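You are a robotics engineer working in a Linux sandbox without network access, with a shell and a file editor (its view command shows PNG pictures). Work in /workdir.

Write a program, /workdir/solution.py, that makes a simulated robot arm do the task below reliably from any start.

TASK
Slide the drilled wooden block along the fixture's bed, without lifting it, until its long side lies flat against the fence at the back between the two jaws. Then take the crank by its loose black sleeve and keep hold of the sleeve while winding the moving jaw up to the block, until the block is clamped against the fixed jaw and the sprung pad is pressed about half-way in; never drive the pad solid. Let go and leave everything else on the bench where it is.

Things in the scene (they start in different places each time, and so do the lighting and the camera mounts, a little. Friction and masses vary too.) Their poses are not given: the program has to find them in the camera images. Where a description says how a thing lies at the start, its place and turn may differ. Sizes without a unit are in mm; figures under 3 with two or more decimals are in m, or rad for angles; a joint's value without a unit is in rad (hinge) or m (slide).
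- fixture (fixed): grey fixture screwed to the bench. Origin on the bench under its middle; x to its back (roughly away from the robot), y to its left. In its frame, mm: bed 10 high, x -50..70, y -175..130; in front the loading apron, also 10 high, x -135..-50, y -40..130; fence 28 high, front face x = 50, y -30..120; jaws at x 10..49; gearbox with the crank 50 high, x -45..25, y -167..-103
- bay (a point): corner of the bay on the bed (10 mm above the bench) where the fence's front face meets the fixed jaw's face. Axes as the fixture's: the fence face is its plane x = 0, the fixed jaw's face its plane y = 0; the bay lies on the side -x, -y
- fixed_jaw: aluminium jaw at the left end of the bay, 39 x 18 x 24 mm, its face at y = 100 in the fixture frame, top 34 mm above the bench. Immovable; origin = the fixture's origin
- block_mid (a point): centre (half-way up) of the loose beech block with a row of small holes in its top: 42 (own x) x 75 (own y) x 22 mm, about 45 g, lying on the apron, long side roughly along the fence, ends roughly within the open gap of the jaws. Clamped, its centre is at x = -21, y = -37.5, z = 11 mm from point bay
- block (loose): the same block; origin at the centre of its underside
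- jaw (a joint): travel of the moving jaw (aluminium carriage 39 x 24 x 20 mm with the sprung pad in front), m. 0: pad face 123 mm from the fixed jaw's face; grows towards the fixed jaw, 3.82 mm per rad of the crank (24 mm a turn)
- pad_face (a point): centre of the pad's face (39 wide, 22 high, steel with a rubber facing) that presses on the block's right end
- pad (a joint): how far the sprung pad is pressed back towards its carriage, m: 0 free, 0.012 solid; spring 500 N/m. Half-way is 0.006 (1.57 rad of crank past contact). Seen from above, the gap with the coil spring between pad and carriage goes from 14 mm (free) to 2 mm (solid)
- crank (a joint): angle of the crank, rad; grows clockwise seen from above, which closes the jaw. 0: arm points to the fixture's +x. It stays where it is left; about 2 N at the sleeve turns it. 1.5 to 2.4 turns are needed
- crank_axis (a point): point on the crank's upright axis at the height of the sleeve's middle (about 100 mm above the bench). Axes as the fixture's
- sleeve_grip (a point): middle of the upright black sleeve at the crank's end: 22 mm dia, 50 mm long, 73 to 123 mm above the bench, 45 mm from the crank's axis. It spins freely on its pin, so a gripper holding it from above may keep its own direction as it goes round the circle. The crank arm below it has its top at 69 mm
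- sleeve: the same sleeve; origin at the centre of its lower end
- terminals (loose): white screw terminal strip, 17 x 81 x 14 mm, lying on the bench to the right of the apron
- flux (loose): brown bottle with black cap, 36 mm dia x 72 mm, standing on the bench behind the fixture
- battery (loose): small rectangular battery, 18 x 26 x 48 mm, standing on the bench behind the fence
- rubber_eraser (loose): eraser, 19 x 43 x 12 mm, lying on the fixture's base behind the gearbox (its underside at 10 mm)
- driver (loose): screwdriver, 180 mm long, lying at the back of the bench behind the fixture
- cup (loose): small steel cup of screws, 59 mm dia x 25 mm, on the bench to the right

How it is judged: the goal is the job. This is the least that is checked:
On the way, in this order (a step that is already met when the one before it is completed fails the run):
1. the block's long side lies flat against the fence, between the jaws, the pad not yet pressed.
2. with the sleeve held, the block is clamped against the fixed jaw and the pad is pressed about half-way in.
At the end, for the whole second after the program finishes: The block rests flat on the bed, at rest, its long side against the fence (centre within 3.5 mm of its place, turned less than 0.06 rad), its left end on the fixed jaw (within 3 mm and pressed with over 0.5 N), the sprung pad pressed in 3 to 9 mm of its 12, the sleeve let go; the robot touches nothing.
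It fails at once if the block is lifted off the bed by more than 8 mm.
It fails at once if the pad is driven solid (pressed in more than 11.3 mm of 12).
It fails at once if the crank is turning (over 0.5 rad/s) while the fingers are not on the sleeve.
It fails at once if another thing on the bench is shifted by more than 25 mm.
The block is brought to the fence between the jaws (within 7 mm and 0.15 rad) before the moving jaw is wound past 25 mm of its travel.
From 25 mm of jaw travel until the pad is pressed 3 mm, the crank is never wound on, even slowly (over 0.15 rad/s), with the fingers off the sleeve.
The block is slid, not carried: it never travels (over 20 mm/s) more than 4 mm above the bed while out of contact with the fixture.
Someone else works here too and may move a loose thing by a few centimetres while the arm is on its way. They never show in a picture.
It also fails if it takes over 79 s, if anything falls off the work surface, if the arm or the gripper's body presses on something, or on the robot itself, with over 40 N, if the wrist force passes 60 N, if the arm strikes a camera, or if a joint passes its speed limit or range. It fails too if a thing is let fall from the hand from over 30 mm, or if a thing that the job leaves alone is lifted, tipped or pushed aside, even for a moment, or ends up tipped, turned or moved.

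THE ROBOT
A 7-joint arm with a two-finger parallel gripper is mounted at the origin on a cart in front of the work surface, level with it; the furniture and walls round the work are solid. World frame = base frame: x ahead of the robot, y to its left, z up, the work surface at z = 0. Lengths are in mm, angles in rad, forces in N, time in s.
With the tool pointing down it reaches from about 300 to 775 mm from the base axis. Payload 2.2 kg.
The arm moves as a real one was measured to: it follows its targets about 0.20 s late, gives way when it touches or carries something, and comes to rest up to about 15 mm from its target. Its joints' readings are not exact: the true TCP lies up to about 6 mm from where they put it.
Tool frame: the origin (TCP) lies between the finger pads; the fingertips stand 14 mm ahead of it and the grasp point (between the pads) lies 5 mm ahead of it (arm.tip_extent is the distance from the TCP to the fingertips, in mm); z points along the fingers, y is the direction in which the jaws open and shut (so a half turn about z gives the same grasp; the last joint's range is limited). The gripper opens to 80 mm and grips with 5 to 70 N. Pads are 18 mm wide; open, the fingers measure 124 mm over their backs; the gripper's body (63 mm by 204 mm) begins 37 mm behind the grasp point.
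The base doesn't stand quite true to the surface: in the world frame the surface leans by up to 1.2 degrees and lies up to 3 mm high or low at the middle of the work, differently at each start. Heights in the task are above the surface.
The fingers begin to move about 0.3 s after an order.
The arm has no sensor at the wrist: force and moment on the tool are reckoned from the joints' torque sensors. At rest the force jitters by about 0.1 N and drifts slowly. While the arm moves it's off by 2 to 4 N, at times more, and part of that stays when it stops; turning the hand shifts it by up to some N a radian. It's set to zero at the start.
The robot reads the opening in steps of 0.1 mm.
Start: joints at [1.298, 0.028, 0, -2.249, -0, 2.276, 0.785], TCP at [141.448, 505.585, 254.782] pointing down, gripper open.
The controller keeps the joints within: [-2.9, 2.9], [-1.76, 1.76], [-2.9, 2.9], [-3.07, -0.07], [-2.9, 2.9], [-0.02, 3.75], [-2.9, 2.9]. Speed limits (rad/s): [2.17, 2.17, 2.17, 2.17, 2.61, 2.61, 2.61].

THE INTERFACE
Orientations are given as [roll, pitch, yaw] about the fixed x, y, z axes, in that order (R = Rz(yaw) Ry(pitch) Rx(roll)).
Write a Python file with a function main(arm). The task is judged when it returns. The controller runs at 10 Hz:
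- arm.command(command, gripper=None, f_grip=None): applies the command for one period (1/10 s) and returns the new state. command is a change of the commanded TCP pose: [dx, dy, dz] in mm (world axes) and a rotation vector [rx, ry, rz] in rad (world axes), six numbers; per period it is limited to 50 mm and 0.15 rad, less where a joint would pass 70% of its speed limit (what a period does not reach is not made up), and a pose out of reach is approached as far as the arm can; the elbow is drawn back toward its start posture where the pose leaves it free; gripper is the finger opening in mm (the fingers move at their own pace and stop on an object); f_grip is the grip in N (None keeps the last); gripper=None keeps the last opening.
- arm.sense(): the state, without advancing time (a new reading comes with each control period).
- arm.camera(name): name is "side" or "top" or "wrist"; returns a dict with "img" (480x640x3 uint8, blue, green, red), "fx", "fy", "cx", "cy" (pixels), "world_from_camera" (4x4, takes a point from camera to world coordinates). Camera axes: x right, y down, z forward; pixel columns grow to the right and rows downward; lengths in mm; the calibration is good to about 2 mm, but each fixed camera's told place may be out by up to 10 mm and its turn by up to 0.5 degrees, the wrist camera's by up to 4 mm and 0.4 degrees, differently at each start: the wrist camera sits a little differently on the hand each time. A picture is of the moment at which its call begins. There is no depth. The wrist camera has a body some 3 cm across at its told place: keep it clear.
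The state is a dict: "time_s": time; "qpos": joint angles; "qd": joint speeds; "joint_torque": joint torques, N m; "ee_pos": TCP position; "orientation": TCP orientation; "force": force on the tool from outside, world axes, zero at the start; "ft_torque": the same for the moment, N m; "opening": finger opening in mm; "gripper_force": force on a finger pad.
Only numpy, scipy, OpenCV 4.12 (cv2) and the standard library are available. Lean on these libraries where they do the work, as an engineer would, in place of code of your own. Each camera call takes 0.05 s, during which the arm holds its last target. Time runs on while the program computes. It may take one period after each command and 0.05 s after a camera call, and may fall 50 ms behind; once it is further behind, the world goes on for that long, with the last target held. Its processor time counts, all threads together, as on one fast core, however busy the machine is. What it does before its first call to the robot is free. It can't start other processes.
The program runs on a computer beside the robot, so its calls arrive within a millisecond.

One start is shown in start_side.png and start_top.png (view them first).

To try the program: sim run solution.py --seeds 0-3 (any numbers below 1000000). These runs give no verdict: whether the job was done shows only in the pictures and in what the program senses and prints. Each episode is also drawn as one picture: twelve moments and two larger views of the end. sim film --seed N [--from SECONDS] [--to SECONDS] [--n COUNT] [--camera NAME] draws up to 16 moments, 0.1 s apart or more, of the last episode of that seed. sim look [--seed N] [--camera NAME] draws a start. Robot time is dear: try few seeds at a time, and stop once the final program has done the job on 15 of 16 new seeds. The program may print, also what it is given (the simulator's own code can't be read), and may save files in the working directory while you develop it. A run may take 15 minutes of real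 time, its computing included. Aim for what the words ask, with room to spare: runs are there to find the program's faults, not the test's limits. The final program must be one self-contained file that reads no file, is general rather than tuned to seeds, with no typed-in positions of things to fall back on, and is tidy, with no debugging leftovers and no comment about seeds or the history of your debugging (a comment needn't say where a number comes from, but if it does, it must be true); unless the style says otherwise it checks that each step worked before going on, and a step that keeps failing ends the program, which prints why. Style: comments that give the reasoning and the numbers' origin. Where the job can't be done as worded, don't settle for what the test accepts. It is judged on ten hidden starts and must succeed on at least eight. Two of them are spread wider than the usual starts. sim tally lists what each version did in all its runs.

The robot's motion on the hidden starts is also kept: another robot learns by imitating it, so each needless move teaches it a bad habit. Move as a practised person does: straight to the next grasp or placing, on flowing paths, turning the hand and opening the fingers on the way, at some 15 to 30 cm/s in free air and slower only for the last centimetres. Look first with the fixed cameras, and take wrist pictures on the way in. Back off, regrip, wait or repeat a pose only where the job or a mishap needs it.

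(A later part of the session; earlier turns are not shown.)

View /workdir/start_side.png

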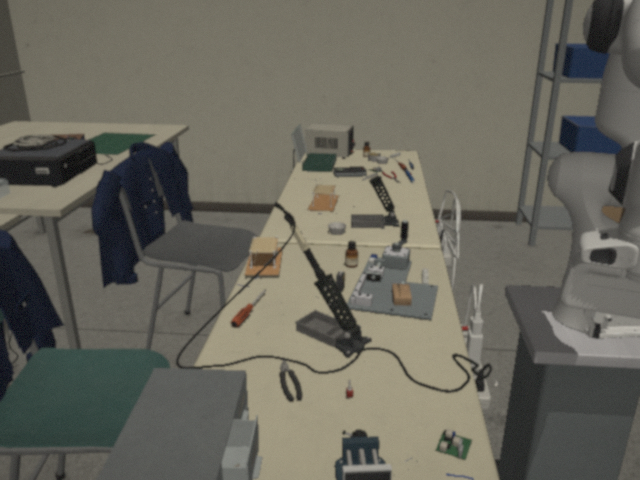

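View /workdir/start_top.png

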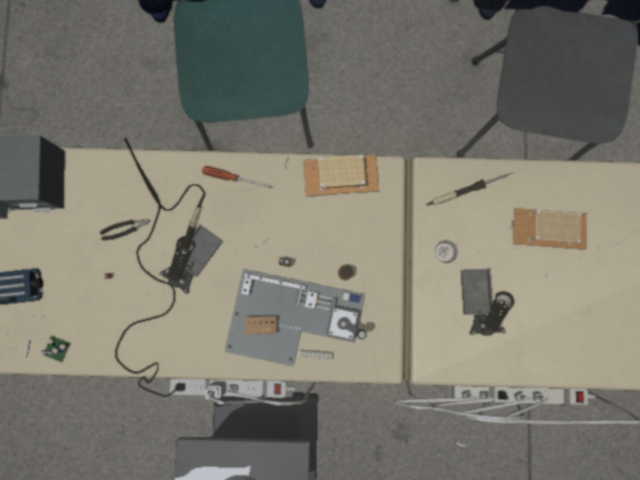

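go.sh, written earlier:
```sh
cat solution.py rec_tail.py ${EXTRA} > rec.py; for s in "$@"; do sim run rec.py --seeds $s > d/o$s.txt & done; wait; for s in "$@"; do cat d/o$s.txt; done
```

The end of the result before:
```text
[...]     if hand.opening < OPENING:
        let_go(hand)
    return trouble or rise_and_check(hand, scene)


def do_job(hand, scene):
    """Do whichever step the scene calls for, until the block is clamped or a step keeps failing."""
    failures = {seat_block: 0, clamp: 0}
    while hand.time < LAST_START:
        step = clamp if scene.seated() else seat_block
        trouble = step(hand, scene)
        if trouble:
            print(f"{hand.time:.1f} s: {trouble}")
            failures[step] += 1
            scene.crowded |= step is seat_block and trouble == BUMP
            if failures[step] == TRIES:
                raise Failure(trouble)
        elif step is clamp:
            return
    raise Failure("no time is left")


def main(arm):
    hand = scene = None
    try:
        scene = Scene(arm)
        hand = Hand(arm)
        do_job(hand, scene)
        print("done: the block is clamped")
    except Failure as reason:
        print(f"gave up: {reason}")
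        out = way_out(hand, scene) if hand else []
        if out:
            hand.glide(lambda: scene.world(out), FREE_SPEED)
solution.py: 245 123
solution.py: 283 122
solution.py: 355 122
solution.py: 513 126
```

```bash
cd /workdir && cat -n solution.py | sed -n 1,480p
```

```bash
cd /workdir && cat -n solution.py | sed -n '481,1000p'; cat show2.py; cat go.sh
```

```text
     1	"""Slide the block to the fixture's fence, then crank the jaw until the pad is half pressed.
     2	
     3	The top camera finds the fixture, the block and the crank well enough to set off.  Wrist
     4	pictures taken on the way refine them relative to the hand, which cancels the errors of the
     5	joint readings.  The block is pushed with both fingertips, one near each end, so that it follows
     6	the hand and ends square to the fence.  The pad's spring is too weak to be felt at the crank
     7	(3 N * 3.82 mm/rad / 45 mm = 0.25 N), so the winding is counted off from the jaw's place in the
     8	pictures, and the result is checked in a last picture.
     9	
    10	Units: mm, rad, N, s.  Places are in the fixture's frame unless they are said to be in the world's.
    11	"""
    12	from collections import namedtuple
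    13	
    14	import cv2
    15	import numpy as np
    16	from scipy.interpolate import BSpline
    17	from scipy.ndimage import gaussian_filter1d
    18	from scipy.optimize import least_squares
    19	from scipy.spatial.transform import Rotation
    20	
    21	# Geometry from the task's description.  Outlines run clockwise seen from above.
    22	BED = 10.0
    23	PLATE = np.array([(70, 130), (70, -175), (-50, -175), (-50, -40), (-135, -40), (-135, 130)], float)
    24	FENCE_X, FENCE_TOP = 50.0, 28.0
    25	JAW_FRONT_X, FIXED_JAW_Y, FIXED_JAW_TOP = 10.0, 100.0, 34.0
    26	HALF_WIDTH, HALF_LENGTH, BLOCK_HEIGHT = 21.0, 37.5, 22.0
    27	SEATED_X, CLAMPED_Y = FENCE_X - HALF_WIDTH, FIXED_JAW_Y - HALF_LENGTH
    28	OPEN_PAD_Y = FIXED_JAW_Y - 123.0                  # the pad's face at zero jaw travel
    29	JAW_PER_RAD = 3.82
    30	PAD_GOAL = 6.0
    31	JAW_GOAL = CLAMPED_Y - HALF_LENGTH - OPEN_PAD_Y + PAD_GOAL   # 54: the pad is half pressed
    32	CRANK_AXIS = np.array([-10.0, -135.0])            # the middle of the gearbox
    33	CRANK_RADIUS, ARM_TOP = 45.0, 69.0
    34	SLEEVE_DIAMETER, SLEEVE_TOP = 22.0, 123.0
    35	SPEED_LIMITS = np.array([2.17] * 4 + [2.61] * 3)
    36	
    37	# The arm is a Franka Panda; its published (modified) Denavit-Hartenberg a, d, alpha.
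    38	LINKS = [(0, 333, 0), (0, 0, -np.pi / 2), (0, 316, np.pi / 2), (82.5, 0, np.pi / 2),
    39	         (-82.5, 384, -np.pi / 2), (0, 0, np.pi / 2), (88, 0, np.pi / 2)]
    40	
    41	# Measured in wrist pictures.
    42	FENCE_BACK_X = 60.0
    43	CARRIAGE_SCREWS = np.array([(17.5, -57.0, 35.0), (42.0, -57.0, 35.0)])  # heads, at zero travel
    44	SPINDLE_END_Y = -13.0                             # it stands out of the pad when the jaw is wide open
    45	CAP_TOP = 125.0                                   # the steel cap on the sleeve
    46	FINGER_HALF_WIDTH, FINGER_THICKNESS = 8.6, 15.0
    47	FINGER_ROW, BODY_ROW = 322, 425                   # the fingers, and the gripper's body, may show from here down
    48	# Edges of a finger's black pad, as tool x, distance behind the gripping face, tool z.
    49	FINGER_RIM = np.array([[(8.4, 1.0, 10.0), (8.4, 9.0, 10.0)], [(8.4, 9.0, 10.0), (8.7, 8.9, -4.7)],
    50	                       [(8.7, 7.7, -4.7), (-8.6, 7.7, -4.7)], [(-8.6, 7.7, -4.7), (-8.6, 1.0, -4.7)]])
    51	PICTURE_LAG = 0.01    # motion blur makes a picture seem 0 to about 0.02 s old
    52	
    53	# Choices.
    54	OPENING = 44.0        # both fingers bear within the block's length, and clear the sleeve by 11 a side
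    55	TIP_CLEARANCE = 9.5   # fingertips above the bed: the arm strays 5 up or down, and the block is 22 high
    56	STAND_OFF = 14.0      # fingers to block as they come down behind it
    57	MOUTH_X = JAW_FRONT_X - HALF_WIDTH - 7.0          # the block is in its lane by here, 7 before the jaws
    58	GRIP_Z = 109.0        # pads near the sleeve's middle, the gripper's body 16 above the cap
    59	CARRY_Z = 185.0       # fingertips well above the cap, and the whole bay in the wrist camera's view
    60	GRIP_FORCE = 30.0
    61	FREE_SPEED, CRANK_SPEED = 270.0, 125.0
    62	PERIOD, LAG = 0.1, 0.2
    63	TRIES = 3
    64	LAST_START = 62.0     # a step takes up to 15 s, and 79 s are allowed
    65	BUMP = "the hand ran into something"
    66	LANE = (45.0, 51.0)   # block centres that clear the fixed jaw by 11, and a jaw at 25 of travel by 5
    67	
    68	# A way of pushing: the direction in which the block is to go, the hand's turn from that direction,
    69	# the fingers' opening, the distance from the TCP to the block's face, the sideways motion per
    70	# forward motion that the contact is trusted to give, and the speed.
    71	Push = namedtuple("Push", "direction turn opening reach slant speed")
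    72	TWO_FINGERS = Push(0.0, 0.0, OPENING, FINGER_HALF_WIDTH, 0.5, 110.0)
    73	# With the back of the shut fingers: less steady, but the gripper's body takes 63 across, not 204.
    74	# Of the two quarter turns, this one puts the wrist camera on the right.
    75	EDGE_ON = Push(0.0, -np.pi / 2, 0.0, FINGER_THICKNESS, 0.2, 80.0)
    76	# On an end of the block, with both fingers within its width.
    77	LEFTWARDS = Push(np.pi / 2, 0.0, 14.0, FINGER_HALF_WIDTH, 0.0, 80.0)
    78	RIGHTWARDS = LEFTWARDS._replace(direction=-np.pi / 2)
    79	
    80	
    81	class Failure(Exception):
    82	    """A step that can't be made to work."""
    83	
    84	
    85	def moved(frame, change):
    86	    """The frame shifted by change[:3] and turned by change[3:], in its own axes."""
    87	    step = np.eye(4)
    88	    step[:3, :3] = cv2.Rodrigues(change[3:])[0]
    89	    step[:3, 3] = change[:3]
    90	    return frame @ step
    91	
    92	
    93	def pose(x, y, z, yaw):
    94	    return moved(np.eye(4), np.array([x, y, z, 0.0, 0.0, yaw]))
    95	
    96	
    97	def apply(frame, points):
    98	    return np.asarray(points, float) @ frame[:3, :3].T + frame[:3, 3]
    99	
   100	
   101	def heading(frame):
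   102	    return np.arctan2(frame[1, 0], frame[0, 0])
   103	
   104	
   105	def wrap(angle, period=2 * np.pi):
   106	    return (angle + period / 2) % period - period / 2
   107	
   108	
   109	def unit(angle):
   110	    return np.stack([np.cos(angle), np.sin(angle)], -1)
   111	
   112	
   113	def rectangle(x0, x1, y0, y1):
   114	    """Its sides are 0: back, 1: right, 2: front, 3: left."""
   115	    return np.array([(x1, y1), (x1, y0), (x0, y0), (x0, y1)], float)
   116	
   117	
   118	def sleeve_at(crank):
   119	    """The crank's angle grows clockwise."""
   120	    return CRANK_AXIS + CRANK_RADIUS * unit(-crank)
   121	
   122	
   123	def crank_of(sleeve):
   124	    return -np.arctan2(sleeve[1] - CRANK_AXIS[1], sleeve[0] - CRANK_AXIS[0])
   125	
   126	
   127	# ---------------------------------------------------------------------------------- vision
   128	# Colours are logarithms, so a shadow leaves the differences between channels nearly unchanged.
   129	# A "step" is the colour just inside an outline less the colour just outside it.
   130	
   131	def brightness(colour):
   132	    return colour.mean(-1)
   133	
   134	
   135	def blueness(colour):
   136	    return colour[..., 0] - (colour[..., 1] + colour[..., 2]) / 2
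   137	
   138	
   139	def redness(colour):
   140	    return colour[..., 2] - colour[..., 1]
   141	
   142	
   143	def saturate(value, half):
   144	    """Squashes to -1..1, so that many fair edges outvote a few strong ones."""
   145	    return value / (np.abs(value) + half)
   146	
   147	
   148	def plate_edge(step):
   149	    """The plate is bluer than the bench.  It is also darker, which counts for less: so are shadows."""
   150	    return saturate(blueness(step), 0.12) + 0.45 * saturate(-brightness(step), 0.15)
   151	
   152	
   153	def metal_edge(step):
   154	    return saturate(brightness(step), 0.25)
   155	
   156	
   157	def wood_edge(step):
   158	    return saturate(redness(step), 0.2)
   159	
   160	
   161	# An upright prism shows in a picture by the top edge of each side, or by the edge at height `foot`
   162	# if the side faces the camera.  The sides numbered in `hidden` are left out; the others are
   163	# sampled every `spacing`.
   164	Part = namedtuple("Part", "outline top foot strength spacing hidden", defaults=[()])
   165	PLATE_PART = Part(PLATE, BED, 0.0, plate_edge, 4.0)
   166	FENCE_PART = Part(rectangle(FENCE_X, FENCE_BACK_X, -30, 120), FENCE_TOP, FENCE_TOP, metal_edge, 4.0)
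   167	JAW_PART = Part(rectangle(JAW_FRONT_X, 49, FIXED_JAW_Y, 118), FIXED_JAW_TOP, FIXED_JAW_TOP, metal_edge, 4.0)
   168	BLOCK_PART = Part(rectangle(-HALF_WIDTH, HALF_WIDTH, -HALF_LENGTH, HALF_LENGTH), BLOCK_HEIGHT, 0.0, wood_edge, 2.0)
   169	
   170	
   171	def fixture_parts(eye, block=None):
   172	    """The fixture's parts, less what can't be seen from `eye`."""
   173	    plate, fence = PLATE_PART, FENCE_PART
   174	    # At a slant from the front, the fence hides the plate's back edge (10 behind it and 18 lower),
   175	    # and its own back edge is lost against the bright bench.
   176	    if FENCE_BACK_X - eye[0] > 0.4 * (eye[2] - FENCE_TOP):
   177	        plate, fence = plate._replace(hidden=(0,)), fence._replace(hidden=(0,))
   178	        if block is not None and block[0] > JAW_FRONT_X:      # the block, 4 higher, hides the fence in turn
   179	            fence = fence._replace(outline=np.minimum(fence.outline, (np.inf, block[1] - HALF_LENGTH)), hidden=(0, 3))
   180	    return [plate, fence, JAW_PART]
   181	
   182	
   183	def block_part(eye, block):
   184	    """In the bay, the fence hides the block's foot from behind, and the moving jaw from the far right."""
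   185	    covered = {0: eye[0] > block[0] + HALF_WIDTH, 1: eye[1] < block[1] - 100.0}
   186	    return BLOCK_PART._replace(hidden=[side for side in covered if covered[side] and block[0] > JAW_FRONT_X])
   187	
   188	
   189	class View:
   190	    """One picture with its calibration."""
   191	
   192	    LOG = np.log(np.arange(256, dtype=np.float32) + 8)   # the 8 tames the noise in black parts
   193	
   194	    def __init__(self, camera, correction=0.0, on_wrist=False):
   195	        self.colour = cv2.GaussianBlur(cv2.LUT(camera["img"], self.LOG), (3, 3), 0.6)
   196	        self.on_wrist = on_wrist
   197	        self.focal = np.array([camera["fx"], camera["fy"]])
   198	        self.centre = np.array([camera["cx"], camera["cy"]])
   199	        self.eye = np.array(camera["world_from_camera"], float)
   200	        self.eye[:3, 3] += correction
   201	        self.from_world = np.linalg.inv(self.eye)
   202	
   203	    def eye_in(self, frame):
   204	        return apply(np.linalg.inv(frame), self.eye[:3, 3])
   205	
   206	    def project(self, frame, points):
   207	        seen = apply(self.from_world @ frame, points)
   208	        return seen[..., :2] / np.maximum(seen[..., 2:], 1.0) * self.focal + self.centre
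   209	
   210	    def contains(self, pixels, last_row=BODY_ROW):
   211	        rows, columns = self.colour.shape[:2]
   212	        return np.all((pixels > 3) & (pixels < (columns - 4, last_row if self.on_wrist else rows - 4)), -1)
   213	
   214	    def shows(self, frame, points):
   215	        return self.contains(self.project(frame, points)).all()
   216	
   217	    def sample(self, pixels):
   218	        """Colours at a two-dimensional array of pixels."""
   219	        return cv2.remap(self.colour, pixels.astype(np.float32), None, cv2.INTER_LINEAR,
   220	                         borderMode=cv2.BORDER_REPLICATE)
   221	
   222	    def plan(self, frame, xs, ys, z):
   223	        """The plane at height z resampled to a grid (rows along x), and which cells are in view."""
   224	        grid = np.stack(np.meshgrid(xs, ys, [z], indexing="ij"), -1)[:, :, 0]
   225	        pixels = self.project(frame, grid)
   226	        return self.sample(pixels), self.contains(pixels)
   227	
   228	    def inward(self, frame, points, tangents):
   229	        """Pixels of points on a clockwise outline, and unit normals that point inside it."""
   230	        pixels = self.project(frame, points)
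   231	        along = self.project(frame, points + tangents) - pixels
   232	        along /= np.linalg.norm(along, axis=1, keepdims=True) + 1e-9
   233	        return pixels, np.c_[-along[:, 1], along[:, 0]]
   234	
   235	
   236	def silhouette(part, eye):
   237	    """Points and tangents along the part's outline as seen from `eye`."""
   238	    rows = [np.empty((0, 6))]
   239	    for side, (a, b) in enumerate(zip(part.outline, np.roll(part.outline, -1, 0))):
   240	        length = np.linalg.norm(b - a)
   241	        along = (b - a) / length
   242	        facing = (eye[:2] - a) @ (-along[1], along[0]) > 0
   243	        if side not in part.hidden:
   244	            run = np.arange(3.0, length - 2.9, part.spacing)
   245	            rows.append(np.r_[a, part.foot if facing else part.top, along, 0.0] + np.outer(run, np.r_[along, np.zeros(4)]))
   246	    return np.hsplit(np.vstack(rows), 2)
   247	
   248	
   249	def seek_edges(view, frame, part, span):
   250	    """The part's best edge within `span` pixels across its outline, wherever it is clear:
   251	    the outline's points and tangents, the normals in the picture and the edge's pixels."""
   252	    points, tangents = silhouette(part, view.eye_in(frame))
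   253	    pixels, normals = view.inward(frame, points, tangents)
   254	    offsets = np.arange(-span, span + 0.1, 0.5)
   255	    profile = view.sample(pixels[:, None] + offsets[:, None] * normals[:, None])
   256	    # 7.5 scales the smoothed slope at a step to about the step's height.
   257	    score = part.strength(7.5 * gaussian_filter1d(profile, 2.0, axis=1, order=1, mode="nearest"))
   258	    edges = pixels + offsets[score.argmax(1), None] * normals
   259	    last_row = BODY_ROW if part.strength is wood_edge else FINGER_ROW   # grey fingers pass for the fixture
   260	    clear = (score.max(1) > 0.35) & view.contains(pixels, last_row) & view.contains(edges, last_row)
   261	    return points[clear], tangents[clear], normals[clear], edges[clear]
   262	
   263	
   264	def fit_parts(view, parts, frames, doubt, reaches):
   265	    """Fit the parts' outlines to the picture's edges.
   266	
   267	    `frames(change)` gives each part's frame for a change of the unknowns, whose uncertainties
   268	    are `doubt`; `reaches` are the ever shorter distances over which edges are sought.  Returns
   269	    the change, and for each part how many points met an edge on sides along its x and along its y.
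   270	    """
   271	    change = np.zeros(len(doubt))                             # in units of the doubt
   272	    per_mm = view.focal[0] / (view.eye_in(frames(change)[0])[2] - BED)
   273	    for reach in reaches:
   274	        span = max(reach * per_mm, 2.0)
   275	        found = [seek_edges(view, frame, part, span) for frame, part in zip(frames(change * doubt), parts)]
   276	
   277	        def misses(change):
   278	            return [((view.project(frame, points) - edges) * normals).sum(1)
   279	                    for frame, (points, _, normals, edges) in zip(frames(change * doubt), found)]
   280	
   281	        # Linearised once for each reach, to be done within a control period.
   282	        start, first = change, np.concatenate(misses(change))
   283	        slopes = np.transpose([np.concatenate(misses(start + step)) - first for step in 0.01 * np.eye(len(doubt))]) / 0.01
   284	
   285	        def residuals(change):
   286	            # Far misses are shadows or things in front, so their pull is capped.  Neighbouring
   287	            # points err together, so each counts as good to 2 pixels only.
   288	            miss = first + slopes @ (change - start)
   289	            return np.r_[miss / np.hypot(1.0, 2.0 * miss / span) / 2.0, change]
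   290	
   291	        change = least_squares(residuals, start, method="lm", ftol=1e-3).x
   292	    met = [np.abs(tangents[np.abs(miss) < max(1.0, 0.6 * per_mm), :2]).sum(0)
   293	           for miss, (_, tangents, _, _) in zip(misses(change), found)]
   294	    return change * doubt, np.array(met)
   295	
   296	
   297	def fit_fixture(view, fixture, doubt, reaches):
   298	    parts = fixture_parts(view.eye_in(fixture))
   299	    change, met = fit_parts(view, parts, lambda change: [moved(fixture, change)] * len(parts), np.array(doubt), reaches)
   300	    return moved(fixture, change), met.sum(0)
   301	
   302	
   303	def fit_fixture_and_block(view, fixture, block, doubt):
   304	    """Fit both at once: from close by little of the fixture shows, and it is the block's size that
   305	    gives the bed's height.  Returns the fixture, the points met on it, and the block, which is
   306	    None unless an end and a long side of it are clear."""
   307	    eye = view.eye_in(fixture)
   308	    parts = fixture_parts(eye, block)
   309	
   310	    def frames(change):
   311	        frame, (x, y, yaw) = moved(fixture, change[:6]), block + change[6:]
   312	        return [frame] * len(parts) + [frame @ pose(x, y, BED, yaw)]
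   313	
   314	    change, met = fit_parts(view, parts + [block_part(eye, block)], frames,
   315	                            np.r_[doubt, 10, 10, 0.2], (11, 5, 2.5, 1.5))
   316	    clear = met[-1, 0] >= 12 and met[-1, 1] >= 22             # an end has 19 points, a long side 35
   317	    return moved(fixture, change[:6]), met[:-1].sum(0), block + change[6:] if clear else None
   318	
   319	
   320	def search_plate(view):
   321	    """The fixture's frame to a few mm: the place and turn, anywhere in front of the robot, at
   322	    which the plate's whole outline has the best edges."""
   323	    cell, half = 4.0, 140
   324	    span = np.arange(-half, half) * cell
   325	    middle = pose(550.0, 0.0, 0.0, 0.0)                       # of the arm's reach
   326	    colour = cv2.GaussianBlur(view.plan(middle, span, span, BED)[0], (0, 0), 0.7)
   327	    points, tangents = silhouette(PLATE_PART._replace(spacing=3 * cell), np.zeros(3))
   328	    cells = np.round(points[:, :2] / cell).astype(int)
   329	    inward = np.round(np.c_[tangents[:, 1], -tangents[:, 0]]).astype(int)
   330	    edge = np.abs(cells).max() + 1
   331	    best = (-np.inf,)
   332	    for yaw in np.arange(-0.8, 0.81, 0.04):                   # its back is roughly away from the robot
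   333	        turn = cv2.getRotationMatrix2D((half, half), -np.degrees(yaw), 1.0)
   334	        turned = cv2.warpAffine(colour, turn, colour.shape[:2], borderMode=cv2.BORDER_REPLICATE)
   335	        strength = {}
   336	        for axis, way in enumerate(((1, 0), (0, 1))):
   337	            strength[way] = plate_edge(np.roll(turned, -1, axis) - np.roll(turned, 1, axis))
   338	            strength[-way[0], -way[1]] = -strength[way]
   339	        score = sum(strength[tuple(way)][edge + row:row - edge, edge + col:col - edge]
   340	                    for (row, col), way in zip(cells, inward))
   341	        _, top, _, (col, row) = cv2.minMaxLoc(score)
   342	        best = max(best, (top, span[row + edge], span[col + edge], yaw))
   343	    return middle @ pose(0.0, 0.0, 0.0, best[3]) @ pose(best[1], best[2], 0.0, 0.0)
   344	
   345	
   346	def search_nearby(view, fixture):
   347	    """The fixture shifted to where its outlines as a whole fit best, which clutter beside it can't
   348	    sway.  The top camera may be out by 10 mm, and by 0.5 degrees at 1.4 m, and the hand by 6."""
   349	    axis = np.arange(-36.0, 37.0, 3.0)
   350	    shifts = np.stack(np.meshgrid(axis, axis, [0.0]), -1).reshape(-1, 1, 3)
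   351	    eye, score = view.eye_in(fixture), 0.0
   352	    for part in fixture_parts(eye):
   353	        points, tangents = silhouette(part._replace(spacing=8.0), eye)
   354	        inward = 3.5 * np.cross(tangents, (0, 0, 1))
   355	        inside, outside = view.project(fixture, shifts + points + inward), view.project(fixture, shifts + points - inward)
   356	        strength = part.strength(view.sample(inside) - view.sample(outside))
   357	        score += (strength * view.contains(inside, FINGER_ROW) * view.contains(outside, FINGER_ROW)).sum(1)
   358	    return fixture @ pose(*shifts[score.argmax(), 0], 0.0)
   359	
   360	
   361	def search_block(view, fixture):
   362	    """Rough (x, y, yaw) of the block, the red blob of its size on or about the plate, or None."""
   363	    cell = 2.0
   364	    xs, ys = np.arange(-180.0, 66.0, cell), np.arange(-80.0, 160.0, cell)
   365	    colour, shown = view.plan(fixture, xs, ys, BED + BLOCK_HEIGHT)
   366	    if shown.mean() < 0.1:
   367	        return None
   368	    red = cv2.blur(redness(colour), (3, 3))
   369	    wood = np.sort(red[shown])[-200]                          # the block covers some 800 cells
   370	    # Beech is some 0.3 redder than the plate and 0.2 redder than the bench.
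   371	    mask = cv2.morphologyEx(((red > wood - 0.1) & shown).astype(np.uint8), cv2.MORPH_OPEN, np.ones((3, 3)))
   372	    blobs = cv2.findContours(mask, cv2.RETR_EXTERNAL, cv2.CHAIN_APPROX_NONE)[0]
   373	    if not blobs:
   374	        return None
   375	    blob = max(blobs, key=cv2.contourArea)
   376	    if not cv2.erode(shown.astype(np.uint8), np.ones((3, 3)))[blob[:, 0, 1], blob[:, 0, 0]].all():
   377	        return None                                           # it is cut off by the picture's edge
   378	    (col, row), (a, b), turn = cv2.minAreaRect(blob)
   379	    if not (30 < min(a, b) * cell < 70 and 60 < max(a, b) * cell < 105):   # its sides may show too
   380	        return None
   381	    yaw = wrap(-np.radians(turn) + (0.0 if a > b else np.pi / 2), np.pi)
   382	    return np.array([xs[0] + row * cell, ys[0] + col * cell, yaw])
   383	
   384	
   385	def crowded_on_left(view, fixture):
   386	    """Whether something black and bulky, like the holder of the bench's soldering iron, stands
   387	    where the left end of the gripper's body would pass, 65 above the bench."""
   388	    plate = np.median(brightness(view.plan(fixture, np.arange(-130.0, 0.0, 5.0), np.arange(-30.0, 120.0, 5.0), BED)[0]))
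   389	    beside = brightness(view.plan(fixture, np.arange(-110.0, 50.0, 3.0), np.arange(120.0, 182.0, 3.0), 65.0)[0])
   390	    return cv2.erode((beside < plate - 0.55).astype(np.uint8), np.ones((4, 4)), borderValue=0).any()
   391	
   392	
   393	def contrast(view, frame, places, dark, light):
   394	    """For each place: how clearly the `dark` points about it are darker than their `light`
   395	    partners, from -1 to 1.  Pairs out of view count as 0."""
   396	    dark, light = view.project(frame, places[:, None] + dark), view.project(frame, places[:, None] + light)
   397	    step = brightness(view.sample(light) - view.sample(dark))
   398	    return (saturate(step, 0.25) * view.contains(light)).mean(1)
   399	
   400	
   401	def crest(places, score, within):
   402	    """The middle of the score's highest crest, which is steadier than its very top, and that top."""
   403	    top = score.argmax()
   404	    near = np.linalg.norm(places - places[top], axis=1) < within
   405	    return places[near & (score >= score[top] - 0.12 * abs(score[top]))].mean(0), score[top]
   406	
   407	
   408	def find_crank(view, fixture):
   409	    """The crank's angle in a distant picture, from its dark arm on the gearbox's bright lid."""
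   410	    cranks = np.arange(0.0, 2 * np.pi, 0.02)
   411	    arm = np.outer(np.tile(np.linspace(16.0, 28.0, 6), 2), (1, 0, 0))
   412	    lid = arm + np.outer(np.repeat((-13.0, 13.0), 6), (0, 1, 0))
   413	    score = [contrast(view, fixture @ pose(*CRANK_AXIS, ARM_TOP, -crank), np.zeros((1, 3)), arm, lid)[0]
   414	             for crank in cranks]
   415	    return crank_of(crest(sleeve_at(cranks), np.array(score), 20.0)[0])
   416	
   417	
   418	def find_jaw(view, fixture):
   419	    """The jaw's travel, from the two dark screw heads (8 across) on the carriage, or None."""
   420	    shifts = np.outer(np.arange(-6.0, JAW_GOAL + 8.0, 0.2), (0, 1, 0))
   421	    if not view.shows(fixture, CARRIAGE_SCREWS + shifts[[0, -1], None]):
   422	        return None                                           # with the screws out of view, something else might win
   423	    rim = np.c_[unit(np.arange(16) * np.pi / 8), np.zeros(16)]
   424	    scores = [contrast(view, fixture, shifts + screw, 2.6 * rim, 5.4 * rim) for screw in CARRIAGE_SCREWS]
   425	    shift, score = crest(shifts, np.minimum(*scores), 3.0)
   426	    return shift[1] if score > 0.4 else None
   427	
   428	
   429	def find_sleeve(view, fixture, cranks, radii):
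   430	    """(x, y) of the sleeve, sought at the given crank angles and radii, or None.
   431	
   432	    Its black body is darker than what lies to either side of it, and than its steel cap.
   433	    """
   434	    places = (CRANK_AXIS + radii[:, None, None] * unit(-cranks)).reshape(-1, 2)
   435	    sight = view.eye_in(fixture)[:2] - places.mean(0)
   436	    bearing = np.arctan2(sight[1], sight[0])
   437	    black, aside = SLEEVE_DIAMETER / 2 - 1.4, 2.8             # pairs straddle each edge evenly
   438	    flanks = unit(bearing + np.repeat((-np.pi / 2, np.pi / 2), 8))
   439	    heights = np.tile(np.linspace(SLEEVE_TOP - 40, SLEEVE_TOP - 2, 8), 2)
   440	    rim = unit(bearing + np.linspace(-1.5, 1.5, 16))          # the cap hides the far half of the rim
   441	    dark = np.r_[np.c_[black * flanks, heights], np.c_[black * rim, np.full(16, SLEEVE_TOP)]]
   442	    light = np.r_[np.c_[(black + aside) * flanks, heights], np.c_[(black - aside) * rim, np.full(16, CAP_TOP)]]
   443	    place, score = crest(places, contrast(view, fixture, np.c_[places, np.zeros(len(places))], dark, light), 5.0)
   444	    return place if score > 0.45 else None
   445	
   446	
   447	def mount_error(view, tool, opening):
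   448	    """How far the finger pads appear from where they are, in the tool's axes: the wrist
   449	    camera's told place is out by just that much.  Zero if the pads aren't clear."""
   450	    points, tangents = [], []
   451	    for side in (1, -1):
   452	        for a, b in (FINGER_RIM + (0, opening / 2, 0)) * (1, side, 1):
   453	            for share in np.linspace(0.15, 0.85, 6):
   454	                points.append(a + share * (b - a))
   455	                tangents.append(side * (b - a) / 10)
   456	    points = np.array(points)
   457	    normals = view.inward(tool, points, np.array(tangents))[1]
   458	    best = np.zeros(3)
   459	    for reach, count, width in ((4.8, 13, 2.5), (0.8, 9, 1.0)):   # the told place is within 4 mm
   460	        axis = np.linspace(-reach, reach, count)
   461	        shifts = best + np.stack(np.meshgrid(axis, axis, axis), -1).reshape(-1, 3)
   462	        pixels = view.project(tool, points + shifts[:, None])
   463	        step = brightness(view.sample(pixels - width * normals) - view.sample(pixels + width * normals))
   464	        score = saturate(step, 0.3).mean(1)
   465	        best = shifts[score.argmax()]
   466	    return best if score.max() > 0.3 else np.zeros(3)
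   467	
   468	
   469	def tool_frame(state):
   470	    frame = np.eye(4)
   471	    frame[:3, :3] = Rotation.from_euler("xyz", state["orientation"]).as_matrix()
   472	    frame[:3, 3] = state["ee_pos"]
   473	    return frame
   474	
   475	
   476	def jacobian(joints, tcp):
   477	    """The TCP's velocity and the tool's spin (rows) for unit speed of each joint (columns)."""
   478	    frame, columns = np.eye(4), []
   479	    for (a, d, alpha), angle in zip(LINKS, joints):
   480	        frame = moved(frame, np.array([a, 0, 0, alpha, 0, 0.0])) @ pose(0.0, 0.0, d, angle)
```

```text
   481	        columns.append(np.r_[np.cross(frame[:3, 2], tcp - frame[:3, 3]), frame[:3, 2]])
   482	    return np.transpose(columns)
   483	
   484	
   485	class Scene:
   486	    """What is known of the fixture (a frame in the world) and of the things on it."""
   487	
   488	    def __init__(self, arm):
   489	        self.arm = arm
   490	        state = arm.sense()
   491	        top, wrist = View(arm.camera("top")), View(arm.camera("wrist"))
   492	        self.mount = mount_error(wrist, tool_frame(state), state["opening"])
   493	        self.rough, met = fit_fixture(top, search_plate(top), (5, 5, 0.5, 0.002, 0.002, 0.05), (10, 4))
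   494	        if met.sum() < 140:                                   # of some 340 on the outlines
   495	            raise Failure("the fixture is not in the top picture")
   496	        self.fixture, self.locked = self.rough, False         # locked: well seen by the wrist camera
   497	        self.block = search_block(top, self.fixture)
   498	        if self.block is None:
   499	            raise Failure("the block is not on the fixture")
   500	        self.sleeve = sleeve_at(find_crank(top, self.fixture))
   501	        self.crowded = crowded_on_left(top, self.fixture)
   502	        self.jaws = []                                        # readings since the crank last moved
   503	        self.time = self.block_time = self.sleeve_time = -np.inf   # of the last wrist picture, and sightings
   504	
   505	    def age(self, time):
   506	        return self.arm.sense()["time_s"] - time
   507	
   508	    def look(self, *things):
   509	        """Refit the fixture in a wrist picture, then those of the things named that are in view."""
   510	        state = self.arm.sense()
   511	        self.time = state["time_s"]
   512	        velocity = jacobian(state["qpos"], state["ee_pos"])[:3] @ state["qd"]
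   513	        view = View(self.arm.camera("wrist"), -tool_frame(state)[:3, :3] @ self.mount - PICTURE_LAG * velocity, on_wrist=True)
   514	        if not self.locked:
   515	            fixture, met = fit_fixture(view, search_nearby(view, self.rough), (4, 4, 4, 0.012, 0.012, 0.025), (7, 4, 2))
   516	            if met.min() < 12:
   517	                return
   518	            self.fixture, self.locked = fixture, met.min() >= 20
   519	        if "block" in things and view.shows(self.fixture, (*self.block[:2], BED + BLOCK_HEIGHT)):
   520	            self.track_block(view)
   521	        else:   # the fixture alone often shows too little to tell height from a shift, so the height is held
   522	            self.fixture = fit_fixture(view, self.fixture, (3, 3, 0.5, 0.004, 0.004, 0.01), (8, 3, 1.5))[0]
   523	        if "jaw" in things:
   524	            jaw = find_jaw(view, self.fixture)
   525	            if jaw is not None:
   526	                self.jaws.append(jaw)
   527	        if "sleeve" in things and view.shows(self.fixture, (*self.sleeve, CAP_TOP)):
   528	            sleeve = find_sleeve(view, self.fixture, crank_of(self.sleeve) + np.arange(-0.4, 0.4, 0.012),
   529	                                 CRANK_RADIUS + np.arange(-4.0, 4.1, 0.5))
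   530	            if sleeve is not None:
   531	                self.sleeve, self.sleeve_time = sleeve, self.time
   532	
   533	    def track_block(self, view):
   534	        guess = search_block(view, self.fixture)
   535	        guess = self.block if guess is None else guess
   536	        doubt = np.array([3, 3, 2.5, 0.004, 0.004, 0.01])     # the joints' errors change as the arm moves
   537	        fixture, met, block = fit_fixture_and_block(view, self.fixture, guess, doubt)
   538	        # A jump that few points bear out, or a large one from close by, is a shadow taken for an edge.
   539	        jump = np.abs(apply(np.linalg.inv(self.fixture), fixture[:3, 3])[:2])
   540	        if np.any((jump > 2.5) & (met[::-1] < 12)) or (view.eye_in(fixture)[2] < 130.0 and jump.max() > 6.0):
   541	            fixture, _, block = fit_fixture_and_block(view, self.fixture, guess, doubt / 1000)
   542	        self.fixture = fixture
   543	        if block is not None:
   544	            self.block, self.block_time = block, self.time
   545	
   546	    def world(self, places):
   547	        """Hand places (x, y, z, yaw) from the fixture's frame into the world's."""
   548	        places = np.asarray(places, float)
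   549	        return np.concatenate([apply(self.fixture, places[..., :3]), places[..., 3:] + heading(self.fixture)], -1)
   550	
   551	    def local(self, place):
   552	        return np.r_[apply(np.linalg.inv(self.fixture), place[:3]), place[3] - heading(self.fixture)]
   553	
   554	    def fence_gap(self):
   555	        """The wider of the gaps between the block's back corners and the fence."""
   556	        return SEATED_X - self.block[0] + HALF_LENGTH * abs(self.block[2])
   557	
   558	    def seated(self):
   559	        return self.fence_gap() < 2.5 and self.block[1] < CLAMPED_Y + 2.5
   560	
   561	    def rightmost(self):
   562	        """The y of a block that would just graze the moving jaw before it is wound.  The crank
   563	        starts 1.5 to 2.4 turns short of its goal, so its angle alone tells the jaw's travel."""
   564	        middle = JAW_GOAL / JAW_PER_RAD - 1.95 * 2 * np.pi
   565	        travel = (middle + wrap(crank_of(self.sleeve) - middle)) * JAW_PER_RAD
   566	        return max(OPEN_PAD_Y + travel, SPINDLE_END_Y) + HALF_LENGTH
   567	
   568	    def crank(self):
   569	        """The crank's angle with its whole turns, or None if the jaw's readings don't bear it out.
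   570	        The sleeve gives the angle finely; the jaw, 24 mm a turn, says which turn it is."""
   571	        if not self.jaws:
   572	            return None
   573	        by_jaw = np.median(self.jaws) / JAW_PER_RAD
   574	        difference = wrap(crank_of(self.sleeve) - by_jaw)
   575	        return by_jaw + difference if abs(difference) * JAW_PER_RAD < 5.0 else None
   576	
   577	
   578	# ---------------------------------------------------------------------------------- motion
   579	
   580	class Hand:
   581	    """Moves the downward-pointing hand; its places are (x, y, z, yaw) in the world."""
   582	
   583	    def __init__(self, arm):
   584	        self.arm = arm
   585	        self.state = arm.sense()
   586	        self.target = self.place               # what the controller has been told
   587	        self.opening = OPENING
   588	        self.relax()
   589	
   590	    @property
   591	    def time(self):
   592	        return self.state["time_s"]
   593	
   594	    @property
   595	    def place(self):
   596	        return np.r_[self.state["ee_pos"], self.state["orientation"][2]]
   597	
   598	    def relax(self):
   599	        """Give up any strain: aim at where the hand is."""
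   600	        self.aim, self.trim, self.miss = self.place, np.zeros(4), np.zeros(4)
   601	        self.trail = [np.r_[self.time, self.aim]]
   602	
   603	    def step(self, aim, steer=True):
   604	        """One period.  Joint friction leaves the arm several mm off its target, so, unless the
   605	        hand is to give way to something, its miss against the aim of LAG ago is fed back."""
   606	        self.aim = np.array(aim)
   607	        change = self.aim + self.trim + 0.4 * self.miss - self.target
   608	        change /= max(1.0, np.linalg.norm(change[:3]) / 48.0, abs(change[3]) / 0.14)   # the controller's limits
   609	        self.target = self.target + change
   610	        self.state = self.arm.command([*change[:3], 0.0, 0.0, change[3]], gripper=self.opening, f_grip=GRIP_FORCE)
   611	        self.trail = self.trail[-6:] + [np.r_[self.time, self.aim]]
   612	        if steer:
   613	            times, *aims = np.transpose(self.trail)
   614	            due = np.array([np.interp(self.time - LAG, times, values) for values in aims])
   615	            limit = np.array([15.0, 15.0, 15.0, 0.06])
   616	            self.miss = np.clip(due - self.place, -limit, limit)
   617	            # At speed the miss comes and goes with the motion, so little of it is learnt.
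   618	            gain = 0.2 / (1.0 + (np.linalg.norm(self.aim[:3] - due[:3]) / 15.0) ** 2)
   619	            self.trim = np.clip(self.trim + gain * self.miss, -limit, limit)
   620	
   621	    def top_speed(self, tangent):
   622	        """The speed along `tangent` that takes a joint to 40% of its limit.  The controller drops
   623	        whatever passes 70%, and the step after a picture is half as long again."""
   624	        def joint_change(joints, tcp, change):
   625	            return np.linalg.pinv(jacobian(joints, tcp)) @ np.r_[change[:3], 0.0, 0.0, change[3]]
   626	
   627	        ahead = self.state["qpos"] + joint_change(self.state["qpos"], self.place[:3], self.aim - self.place)
   628	        return 0.4 / (np.abs(joint_change(ahead, self.aim[:3], tangent) / SPEED_LIMITS).max() + 1e-6)
   629	
   630	    def glide(self, route, speed, watch=None):
   631	        """Follow a smooth curve from here along the control points `route()`, easing in and out.
   632	
   633	        `watch(distance left)` is called every period; it may take pictures, or give a reason to
   634	        stop.  The route is asked for afresh each time and its changes are blended in.  Returns
   635	        None on arrival, or else why the hand stopped.
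   636	        """
   637	        start = self.aim
   638	        shares = np.linspace(0.0, 1.0, 200)
   639	        weights = np.array([1, 1, 1, 220])     # mm per radian: at full speed the turning stays within limits
   640	        share, pace, blend, left = 0.0, 0.0, np.zeros(4), np.inf
   641	        while share < 1.0 or np.linalg.norm(blend[:3]) > 1.0:
   642	            trouble = watch(left) if watch and share > 0.0 else None
   643	            if trouble:
   644	                return trouble
   645	            controls = np.vstack([start, route()])
   646	            curve = BSpline(np.r_[0, 0, np.linspace(0, 1, len(controls) - 1), 1, 1], controls, 2)
   647	            lengths = np.r_[0, np.linalg.norm(np.diff(curve(shares), axis=0) * weights, axis=1).cumsum()]
   648	            blend = 0.55 * (self.aim - curve(share))
   649	            done = np.interp(share, shares, lengths)
   650	            tangent = (curve(np.interp(done + 20.0, lengths, shares)) - curve(share)) / 20.0
   651	            period = PERIOD + min(self.arm.sense()["time_s"] - self.time, 0.05)   # a picture takes time
   652	            braking = 12.0 + np.sqrt(2 * 220.0 * max(lengths[-1] - done - 3.0, 0.0))
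   653	            pace = min(speed, pace + 450.0 * period, braking, max(self.top_speed(tangent), 50.0))
   654	            done += pace * period
   655	            share, left = np.interp(done, lengths, shares), max(lengths[-1] - done, 0.0)
   656	            self.step(curve(share) + blend)
   657	            if np.linalg.norm(self.state["force"]) > 17.0:    # well over the reading's errors
   658	                self.relax()
   659	                for _ in range(3):
   660	                    self.step(self.aim, steer=False)
   661	                return BUMP
   662	        return None
   663	
   664	
   665	# ---------------------------------------------------------------------------------- the job
   666	# Each step returns None if it worked, or else what went wrong.
   667	
   668	def way_out(hand, scene):
   669	    """Control points that take the hand up clear of whatever it is at.
   670	
   671	    From the block it draws well back first: fingers that rise while touching would flick the
   672	    block's edge up, and the arm loses some 6 mm on reversing and drifts forward as it rises.
   673	    """
   674	    x, y, z, yaw = scene.local(hand.place)
   675	    if z > CARRY_Z - 30.0:
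   676	        return []
   677	    hand.relax()
   678	    if z > GRIP_Z - 30.0:
   679	        return [(x, y, SLEEVE_TOP + 30.0, yaw), (x, y, CARRY_Z, yaw)]
   680	    away = (x, y) - scene.block[:2]
   681	    back = (x, y) + 26.0 * away / np.linalg.norm(away)
   682	    return [(*back, z + 2.0, yaw), (*back, z + 45.0, yaw), (*back, CARRY_Z, yaw)]
   683	
   684	
   685	def lane_for(block, push):
   686	    """The y nearest to the lane that a slanting push can reach before the jaws."""
   687	    room = push.slant * max(MOUTH_X - block[0], 0.0)
   688	    return block[1] + np.clip(np.clip(block[1], *LANE) - block[1], -room, room)
   689	
   690	
   691	def choose_push(scene, margin=6.0):
   692	    """Straight for the fence, unless the block must first go sideways to miss a jaw by `margin`."""
   693	    push = EDGE_ON if scene.crowded else TWO_FINGERS
   694	    if scene.block[0] > JAW_FRONT_X - HALF_WIDTH + 5.0:       # it is between them already
   695	        return push
   696	    y = lane_for(scene.block, push)
   697	    return RIGHTWARDS if y > CLAMPED_Y - margin else LEFTWARDS if y < scene.rightmost() + margin else push
   698	
   699	
   700	def behind(hand, scene, block, push, gap=0.0):
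   701	    """The hand's place, square to the face that is pushed and `gap` short of it."""
   702	    line = block[2] + push.direction
   703	    place = block[:2] - ((HALF_LENGTH if push.direction else HALF_WIDTH) + push.reach + gap) * unit(line)
   704	    # The last joint is at 0.785 plus the hand's bearing from the base less its yaw, and stops at 2.9.
   705	    x, y, _ = apply(scene.fixture, (*place, 0.0))
   706	    yaw = max(line + push.turn, np.arctan2(y, x) - heading(scene.fixture) - 2.0)
   707	    return np.r_[place, BED + TIP_CLEARANCE + hand.arm.tip_extent, yaw]
   708	
   709	
   710	def come_behind(hand, scene, push):
   711	    """Swing over and come down behind the block, watching it on the way in case it is moved."""
   712	    out, start = way_out(hand, scene), hand.aim
   713	    began = hand.time
   714	
   715	    def route():
   716	        end = behind(hand, scene, scene.block, push, STAND_OFF)
   717	        way_in = scene.world([*out, (*end[:2], CARRY_Z, end[3]), end])
   718	        if out:
   719	            return way_in
   720	        # Stay high, have most of the turn done early, and bow outwards: a straight line would
   721	        # fold the arm up close to its base.
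   722	        middle = start + (0.55, 0.55, 0.15, 0.75) * (way_in[-1] - start)
   723	        middle[:2] *= max(1.0, min(450.0, np.hypot(*start[:2])) / np.hypot(*middle[:2]))
   724	        return [middle, *way_in]
   725	
   726	    def watch(left):
   727	        if scene.local(hand.place)[2] > GRIP_Z:               # nothing is in the fingers' way up here
   728	            hand.opening = push.opening
   729	        if left < 260.0 and scene.age(scene.time) > (0.3 if left > 80.0 else 0.2):
   730	            scene.look("block")
   731	        if push not in (choose_push(scene, 3.0), choose_push(scene, 9.0)):   # no dithering in a close case
   732	            return "the block is not where it was"
   733	        if left < 40.0 and not (scene.locked and scene.block_time > began):
   734	            return "the block was not seen on the way down"
   735	        return None
   736	
   737	    return hand.glide(route, FREE_SPEED, watch)
   738	
   739	
   740	def slide(hand, scene, push, goals):
   741	    """Push the block along the (x, y) of `goals`, squaring it on the first stretch, and make up
   742	    for its slipping across the fingers."""
   743	    first, across, slip = scene.block, unit(push.direction + np.pi / 2), 0.0
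   744	    depth = (HALF_LENGTH if push.direction else HALF_WIDTH) + push.reach
   745	
   746	    def route():
   747	        blocks = [first] + [np.r_[goal - slip * across, 0.0] for goal in goals]
   748	        return scene.world([behind(hand, scene, block, push) for block in blocks])
   749	
   750	    def follow():
   751	        """Look at the block, expecting it in front of the fingers once they have reached it."""
   752	        nonlocal slip
   753	        place = scene.local(hand.place)
   754	        line = place[3] - push.turn
   755	        if (scene.block[:2] - place[:2]) @ unit(line) < depth:
   756	            centre = place[:2] + depth * unit(line) + slip * unit(line + np.pi / 2)
   757	            scene.block = np.r_[centre, line - push.direction]
   758	        scene.look("block")
   759	        if scene.block_time == scene.time:
   760	            place = scene.local(hand.place)
   761	            slip = (scene.block[:2] - place[:2]) @ unit(scene.block[2] + push.direction + np.pi / 2)
   762	
   763	    def watch(left):
   764	        if left > 10.0 and scene.age(scene.time) > 0.3:
   765	            follow()
   766	        # The push is steady only while the block's centre lies between the outermost contacts.
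   767	        return "the block slipped off the fingers" if abs(slip) > push.opening / 2 + FINGER_HALF_WIDTH else None
   768	
   769	    trouble = hand.glide(route, push.speed, watch)
   770	    if not trouble:
   771	        hand.step(hand.aim)
   772	    follow()
   773	    return trouble
   774	
   775	
   776	def seat_block(hand, scene):
   777	    """One push: to the fence, or sideways into line with the bay."""
   778	    push = choose_push(scene)
   779	    trouble = come_behind(hand, scene, push)
   780	    if trouble:
   781	        return trouble
   782	    x, lane = scene.block[0], lane_for(scene.block, push)
   783	    if push.direction:
   784	        return slide(hand, scene, push, [(x, np.mean(LANE))])
   785	    xs = [MOUTH_X, MOUTH_X + 8.0] if x < MOUTH_X - 4.0 else [(x + SEATED_X) / 2]
   786	    forward, free_force = np.r_[unit(heading(scene.fixture)), 0.0], hand.state["force"]
   787	    trouble = slide(hand, scene, push, [(x, lane) for x in (*xs, SEATED_X + 1.0)])
   788	    if trouble and not scene.seated():
   789	        return trouble
   790	    for _ in range(8):        # the arm gives about 2 mm per N, so these 12 mm press with a few N only
   791	        felt = (free_force - hand.state["force"]) @ forward > 3.5
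   792	        if scene.block_time == scene.time and scene.fence_gap() < (2.5 if felt else 1.0):
   793	            break
   794	        hand.step(hand.aim + np.r_[1.5 * forward, 0.0], steer=False)
   795	        scene.look("block")
   796	    if scene.age(scene.block_time) > 1.0:
   797	        return "the block was not seen at the fence"
   798	    return None if scene.seated() else "the block did not reach the fence"
   799	
   800	
   801	def take_sleeve(hand, scene):
   802	    """Cross to the sleeve, checking the block and reading the jaw on the way, and grip it."""
   803	    out = way_out(hand, scene) or [scene.local(hand.aim)]
   804	    began, seated = hand.time, [True]
   805	
   806	    def route():
   807	        return scene.world(out + [(*scene.sleeve, z, 0.0) for z in (CARRY_Z, SLEEVE_TOP + 25.0, GRIP_Z)])
   808	
   809	    def watch(left):
   810	        z = scene.local(hand.place)[2]
   811	        if z > GRIP_Z:
   812	            hand.opening = OPENING
   813	        # Lower down, the gripper's body hides the cap.
   814	        if z > SLEEVE_TOP and scene.age(scene.time) > (0.3 if left > 60.0 else 0.2):
   815	            scene.look("block", "jaw", "sleeve")
   816	            if scene.block_time == scene.time:
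   817	                seated.append(scene.seated())
   818	        if left < 40.0:                                       # the fingertips near the cap
   819	            if not any(seated[-2:]):                          # one blurred picture may mislead
   820	                return "the block has left the fence"
   821	            if scene.sleeve_time < began or scene.crank() is None:
   822	                return "the sleeve or the jaw was not seen"
   823	        return None
   824	
   825	    trouble = hand.glide(route, FREE_SPEED, watch)
   826	    if trouble:
   827	        return trouble
   828	    # The last millimetres close slowly, so that the finger that touches first can't kick the crank.
   829	    for opening in (29.0, 26.0, 24.0, 22.0, 20.0, 0.0, 0.0, 0.0, 0.0, 0.0, 0.0, 0.0):
   830	        hand.opening = opening
   831	        hand.step(hand.aim, steer=hand.state["opening"] > 26.0)
   832	        if holding(hand):
   833	            return None
   834	    return "the fingers missed the sleeve"
   835	
   836	
   837	def holding(hand):
   838	    return abs(hand.state["opening"] - SLEEVE_DIAMETER) < 2.5 and hand.state["gripper_force"] > GRIP_FORCE / 2
   839	
   840	
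   841	def wind(hand, scene):
   842	    """Lead the sleeve round its circle until the crank, read from the hand's place, is at its goal."""
   843	    crank = lead = scene.crank()
   844	    goal = JAW_GOAL / JAW_PER_RAD
   845	    way = np.sign(goal - crank)
   846	    hand.relax()
   847	    offset = scene.local(hand.place) - np.r_[sleeve_at(crank), 0.0, 0.0]   # as the sleeve was gripped
   848	    rest_force, pace, turning = hand.state["force"], 0.0, 0.0
   849	    deadline = hand.time + 3.0 + abs(goal - crank) * 2 * CRANK_RADIUS / CRANK_SPEED
   850	    scene.jaws, trouble = [], None
   851	    while not trouble:
   852	        # Friction makes the crank trail the hand's aim by a varying angle, so the pace is set by
   853	        # what will be left once the arm's lag has run out.
   854	        left = way * (goal - crank - turning * LAG)
   855	        if left < 0.0 and way * (goal - crank) < 0.15:        # 0.15 rad is 0.6 mm of the pad
   856	            break
   857	        pace = min(CRANK_SPEED / CRANK_RADIUS, pace + 0.7, 0.6 + 2.5 * max(left, 0.0))
   858	        lead = np.clip(lead + way * pace * PERIOD, crank - 1.4, crank + 1.4)
   859	        hand.step(scene.world(np.r_[sleeve_at(lead), 0.0, 0.0] + offset), steer=False)
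   860	        turned = wrap(crank_of(scene.local(hand.place) - offset) - crank)
   861	        crank, turning = crank + turned, turned / PERIOD
   862	        if not holding(hand):
   863	            trouble = "the sleeve slipped from the fingers"
   864	        elif hand.time > deadline or np.linalg.norm(hand.state["force"] - rest_force) > 35.0:
   865	            trouble = "the crank is stuck"
   866	    scene.sleeve = sleeve_at(crank)
   867	    return trouble
   868	
   869	
   870	def let_go(hand):
   871	    """Unload the arm and open the fingers; in the 0.3 s before they move, the crank comes to rest."""
   872	    hand.relax()
   873	    hand.opening = OPENING
   874	    for _ in range(10):
   875	        hand.step(hand.aim, steer=False)
   876	        if hand.state["opening"] > SLEEVE_DIAMETER + 4.0:
   877	            break
   878	
   879	
   880	def rise_and_check(hand, scene):
   881	    """Rise from the sleeve to where the bay is in view, and see that the block is clamped."""
   882	    out = way_out(hand, scene) or [scene.local(hand.aim)]
   883	    began = hand.time
   884	    trouble = hand.glide(lambda: scene.world(out + [(out[-1][0], -110.0, CARRY_Z + 10.0, 0.0)]), FREE_SPEED)
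   885	    if trouble:
   886	        return trouble
   887	    for _ in range(5):
   888	        hand.step(hand.aim, steer=False)
   889	        scene.look("block", "jaw")
   890	        if scene.block_time > began and len(scene.jaws) >= 2:
   891	            break
   892	    else:
   893	        return "the block or the jaw was not seen after winding"
   894	    pad = OPEN_PAD_Y + np.median(scene.jaws) - (scene.block[1] - HALF_LENGTH)
   895	    jaw_gap = CLAMPED_Y - scene.block[1]
   896	    print(f"gap to the fence {scene.fence_gap():.1f} mm, to the fixed jaw {jaw_gap:.1f} mm, pad in {pad:.1f} mm")
   897	    if not scene.seated() or abs(jaw_gap) > 2.5 or abs(pad - PAD_GOAL) > 2.5:
   898	        return "the block is not clamped as it should be"
   899	    return None
   900	
   901	
   902	def clamp(hand, scene):
   903	    trouble = take_sleeve(hand, scene) or wind(hand, scene)
   904	    if hand.opening < OPENING:
   905	        let_go(hand)
   906	    return trouble or rise_and_check(hand, scene)
   907	
   908	
   909	def do_job(hand, scene):
   910	    """Do whichever step the scene calls for, until the block is clamped or a step keeps failing."""
   911	    failures = {seat_block: 0, clamp: 0}
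   912	    while hand.time < LAST_START:
   913	        step = clamp if scene.seated() else seat_block
   914	        trouble = step(hand, scene)
   915	        if trouble:
   916	            print(f"{hand.time:.1f} s: {trouble}")
   917	            failures[step] += 1
   918	            scene.crowded |= step is seat_block and trouble == BUMP
   919	            if failures[step] == TRIES:
   920	                raise Failure(trouble)
   921	        elif step is clamp:
   922	            return
   923	    raise Failure("no time is left")
   924	
   925	
   926	def main(arm):
   927	    hand = scene = None
   928	    try:
   929	        scene = Scene(arm)
   930	        hand = Hand(arm)
   931	        do_job(hand, scene)
   932	        print("done: the block is clamped")
   933	    except Failure as reason:
   934	        print(f"gave up: {reason}")
   935	        out = way_out(hand, scene) if hand else []
   936	        if out:
   937	            hand.glide(lambda: scene.world(out), FREE_SPEED)
import sys,pickle,numpy as np,cv2
from solution import *
np.set_printoptions(precision=2, suppress=True, linewidth=200)
O=[]
for tag,ts in (('50124',(18.12,18.97,19.42)),('46548',(4.47,4.82,5.27))):
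  log,pics=pickle.load(open('d/rec_%s.pkl'%tag,'rb'))
  class A:
    tip_extent=13.6;i=0
    def sense(s): return pics[min(s.i,len(pics)-1)][2]
    def camera(s,n): s.i+=1;return pics[s.i-1][1]
  a=A();sc=Scene(a)
  while a.i<len(pics):
    st=a.sense();c=pics[a.i][1];p=sc.local(np.r_[st['ee_pos'],st['orientation'][2]])
    if p[2]<45 and sc.block[0]<p[0]+30 and p[3]<.8:
            e=p[3]<-.8;l=p[3]+(np.pi/2 if e else 0);sc.block=np.r_[p[:2]+(36 if e else 29.6)*unit(l),l]
    elif p[2]<45 and p[3]>.8 and sc.block[1]<p[1]+46: sc.block=np.r_[p[0],p[1]+46,0]
    sc.look('block')
    if min(abs(st['time_s']-t) for t in ts)>.02: continue
    v=View(c,-tool_frame(st)[:3,:3]@sc.mount,True);im=(255*(c['img']/255)**.7).astype(np.uint8);e=v.eye_in(sc.fixture)
    for F,parts,col in ((sc.fixture,fixture_parts(e),(0,0,255)),(sc.fixture@pose(*sc.block[:2],BED,sc.block[2]),[block_part(e,sc.block)],(0,255,0))):
        for p in parts:
            for u in v.project(F,silhouette(p,v.eye_in(F))[0]):
                if abs(u).max()<2000: cv2.circle(im,tuple(u.round().astype(int)),1,col,-1)
    print('%.2f'%st['time_s'],sc.fixture[:3,3],Rotation.from_matrix(sc.fixture[:3,:3]).as_euler('xyz').round(3).tolist(),sc.block,e);O.append(im)
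cv2.imwrite('d/t.png',np.vstack([np.hstack(O[i:i+3]) for i in (0,3)]))
cat solution.py rec_tail.py ${EXTRA} > rec.py; for s in "$@"; do sim run rec.py --seeds $s > d/o$s.txt & done; wait; for s in "$@"; do cat d/o$s.txt; done
```

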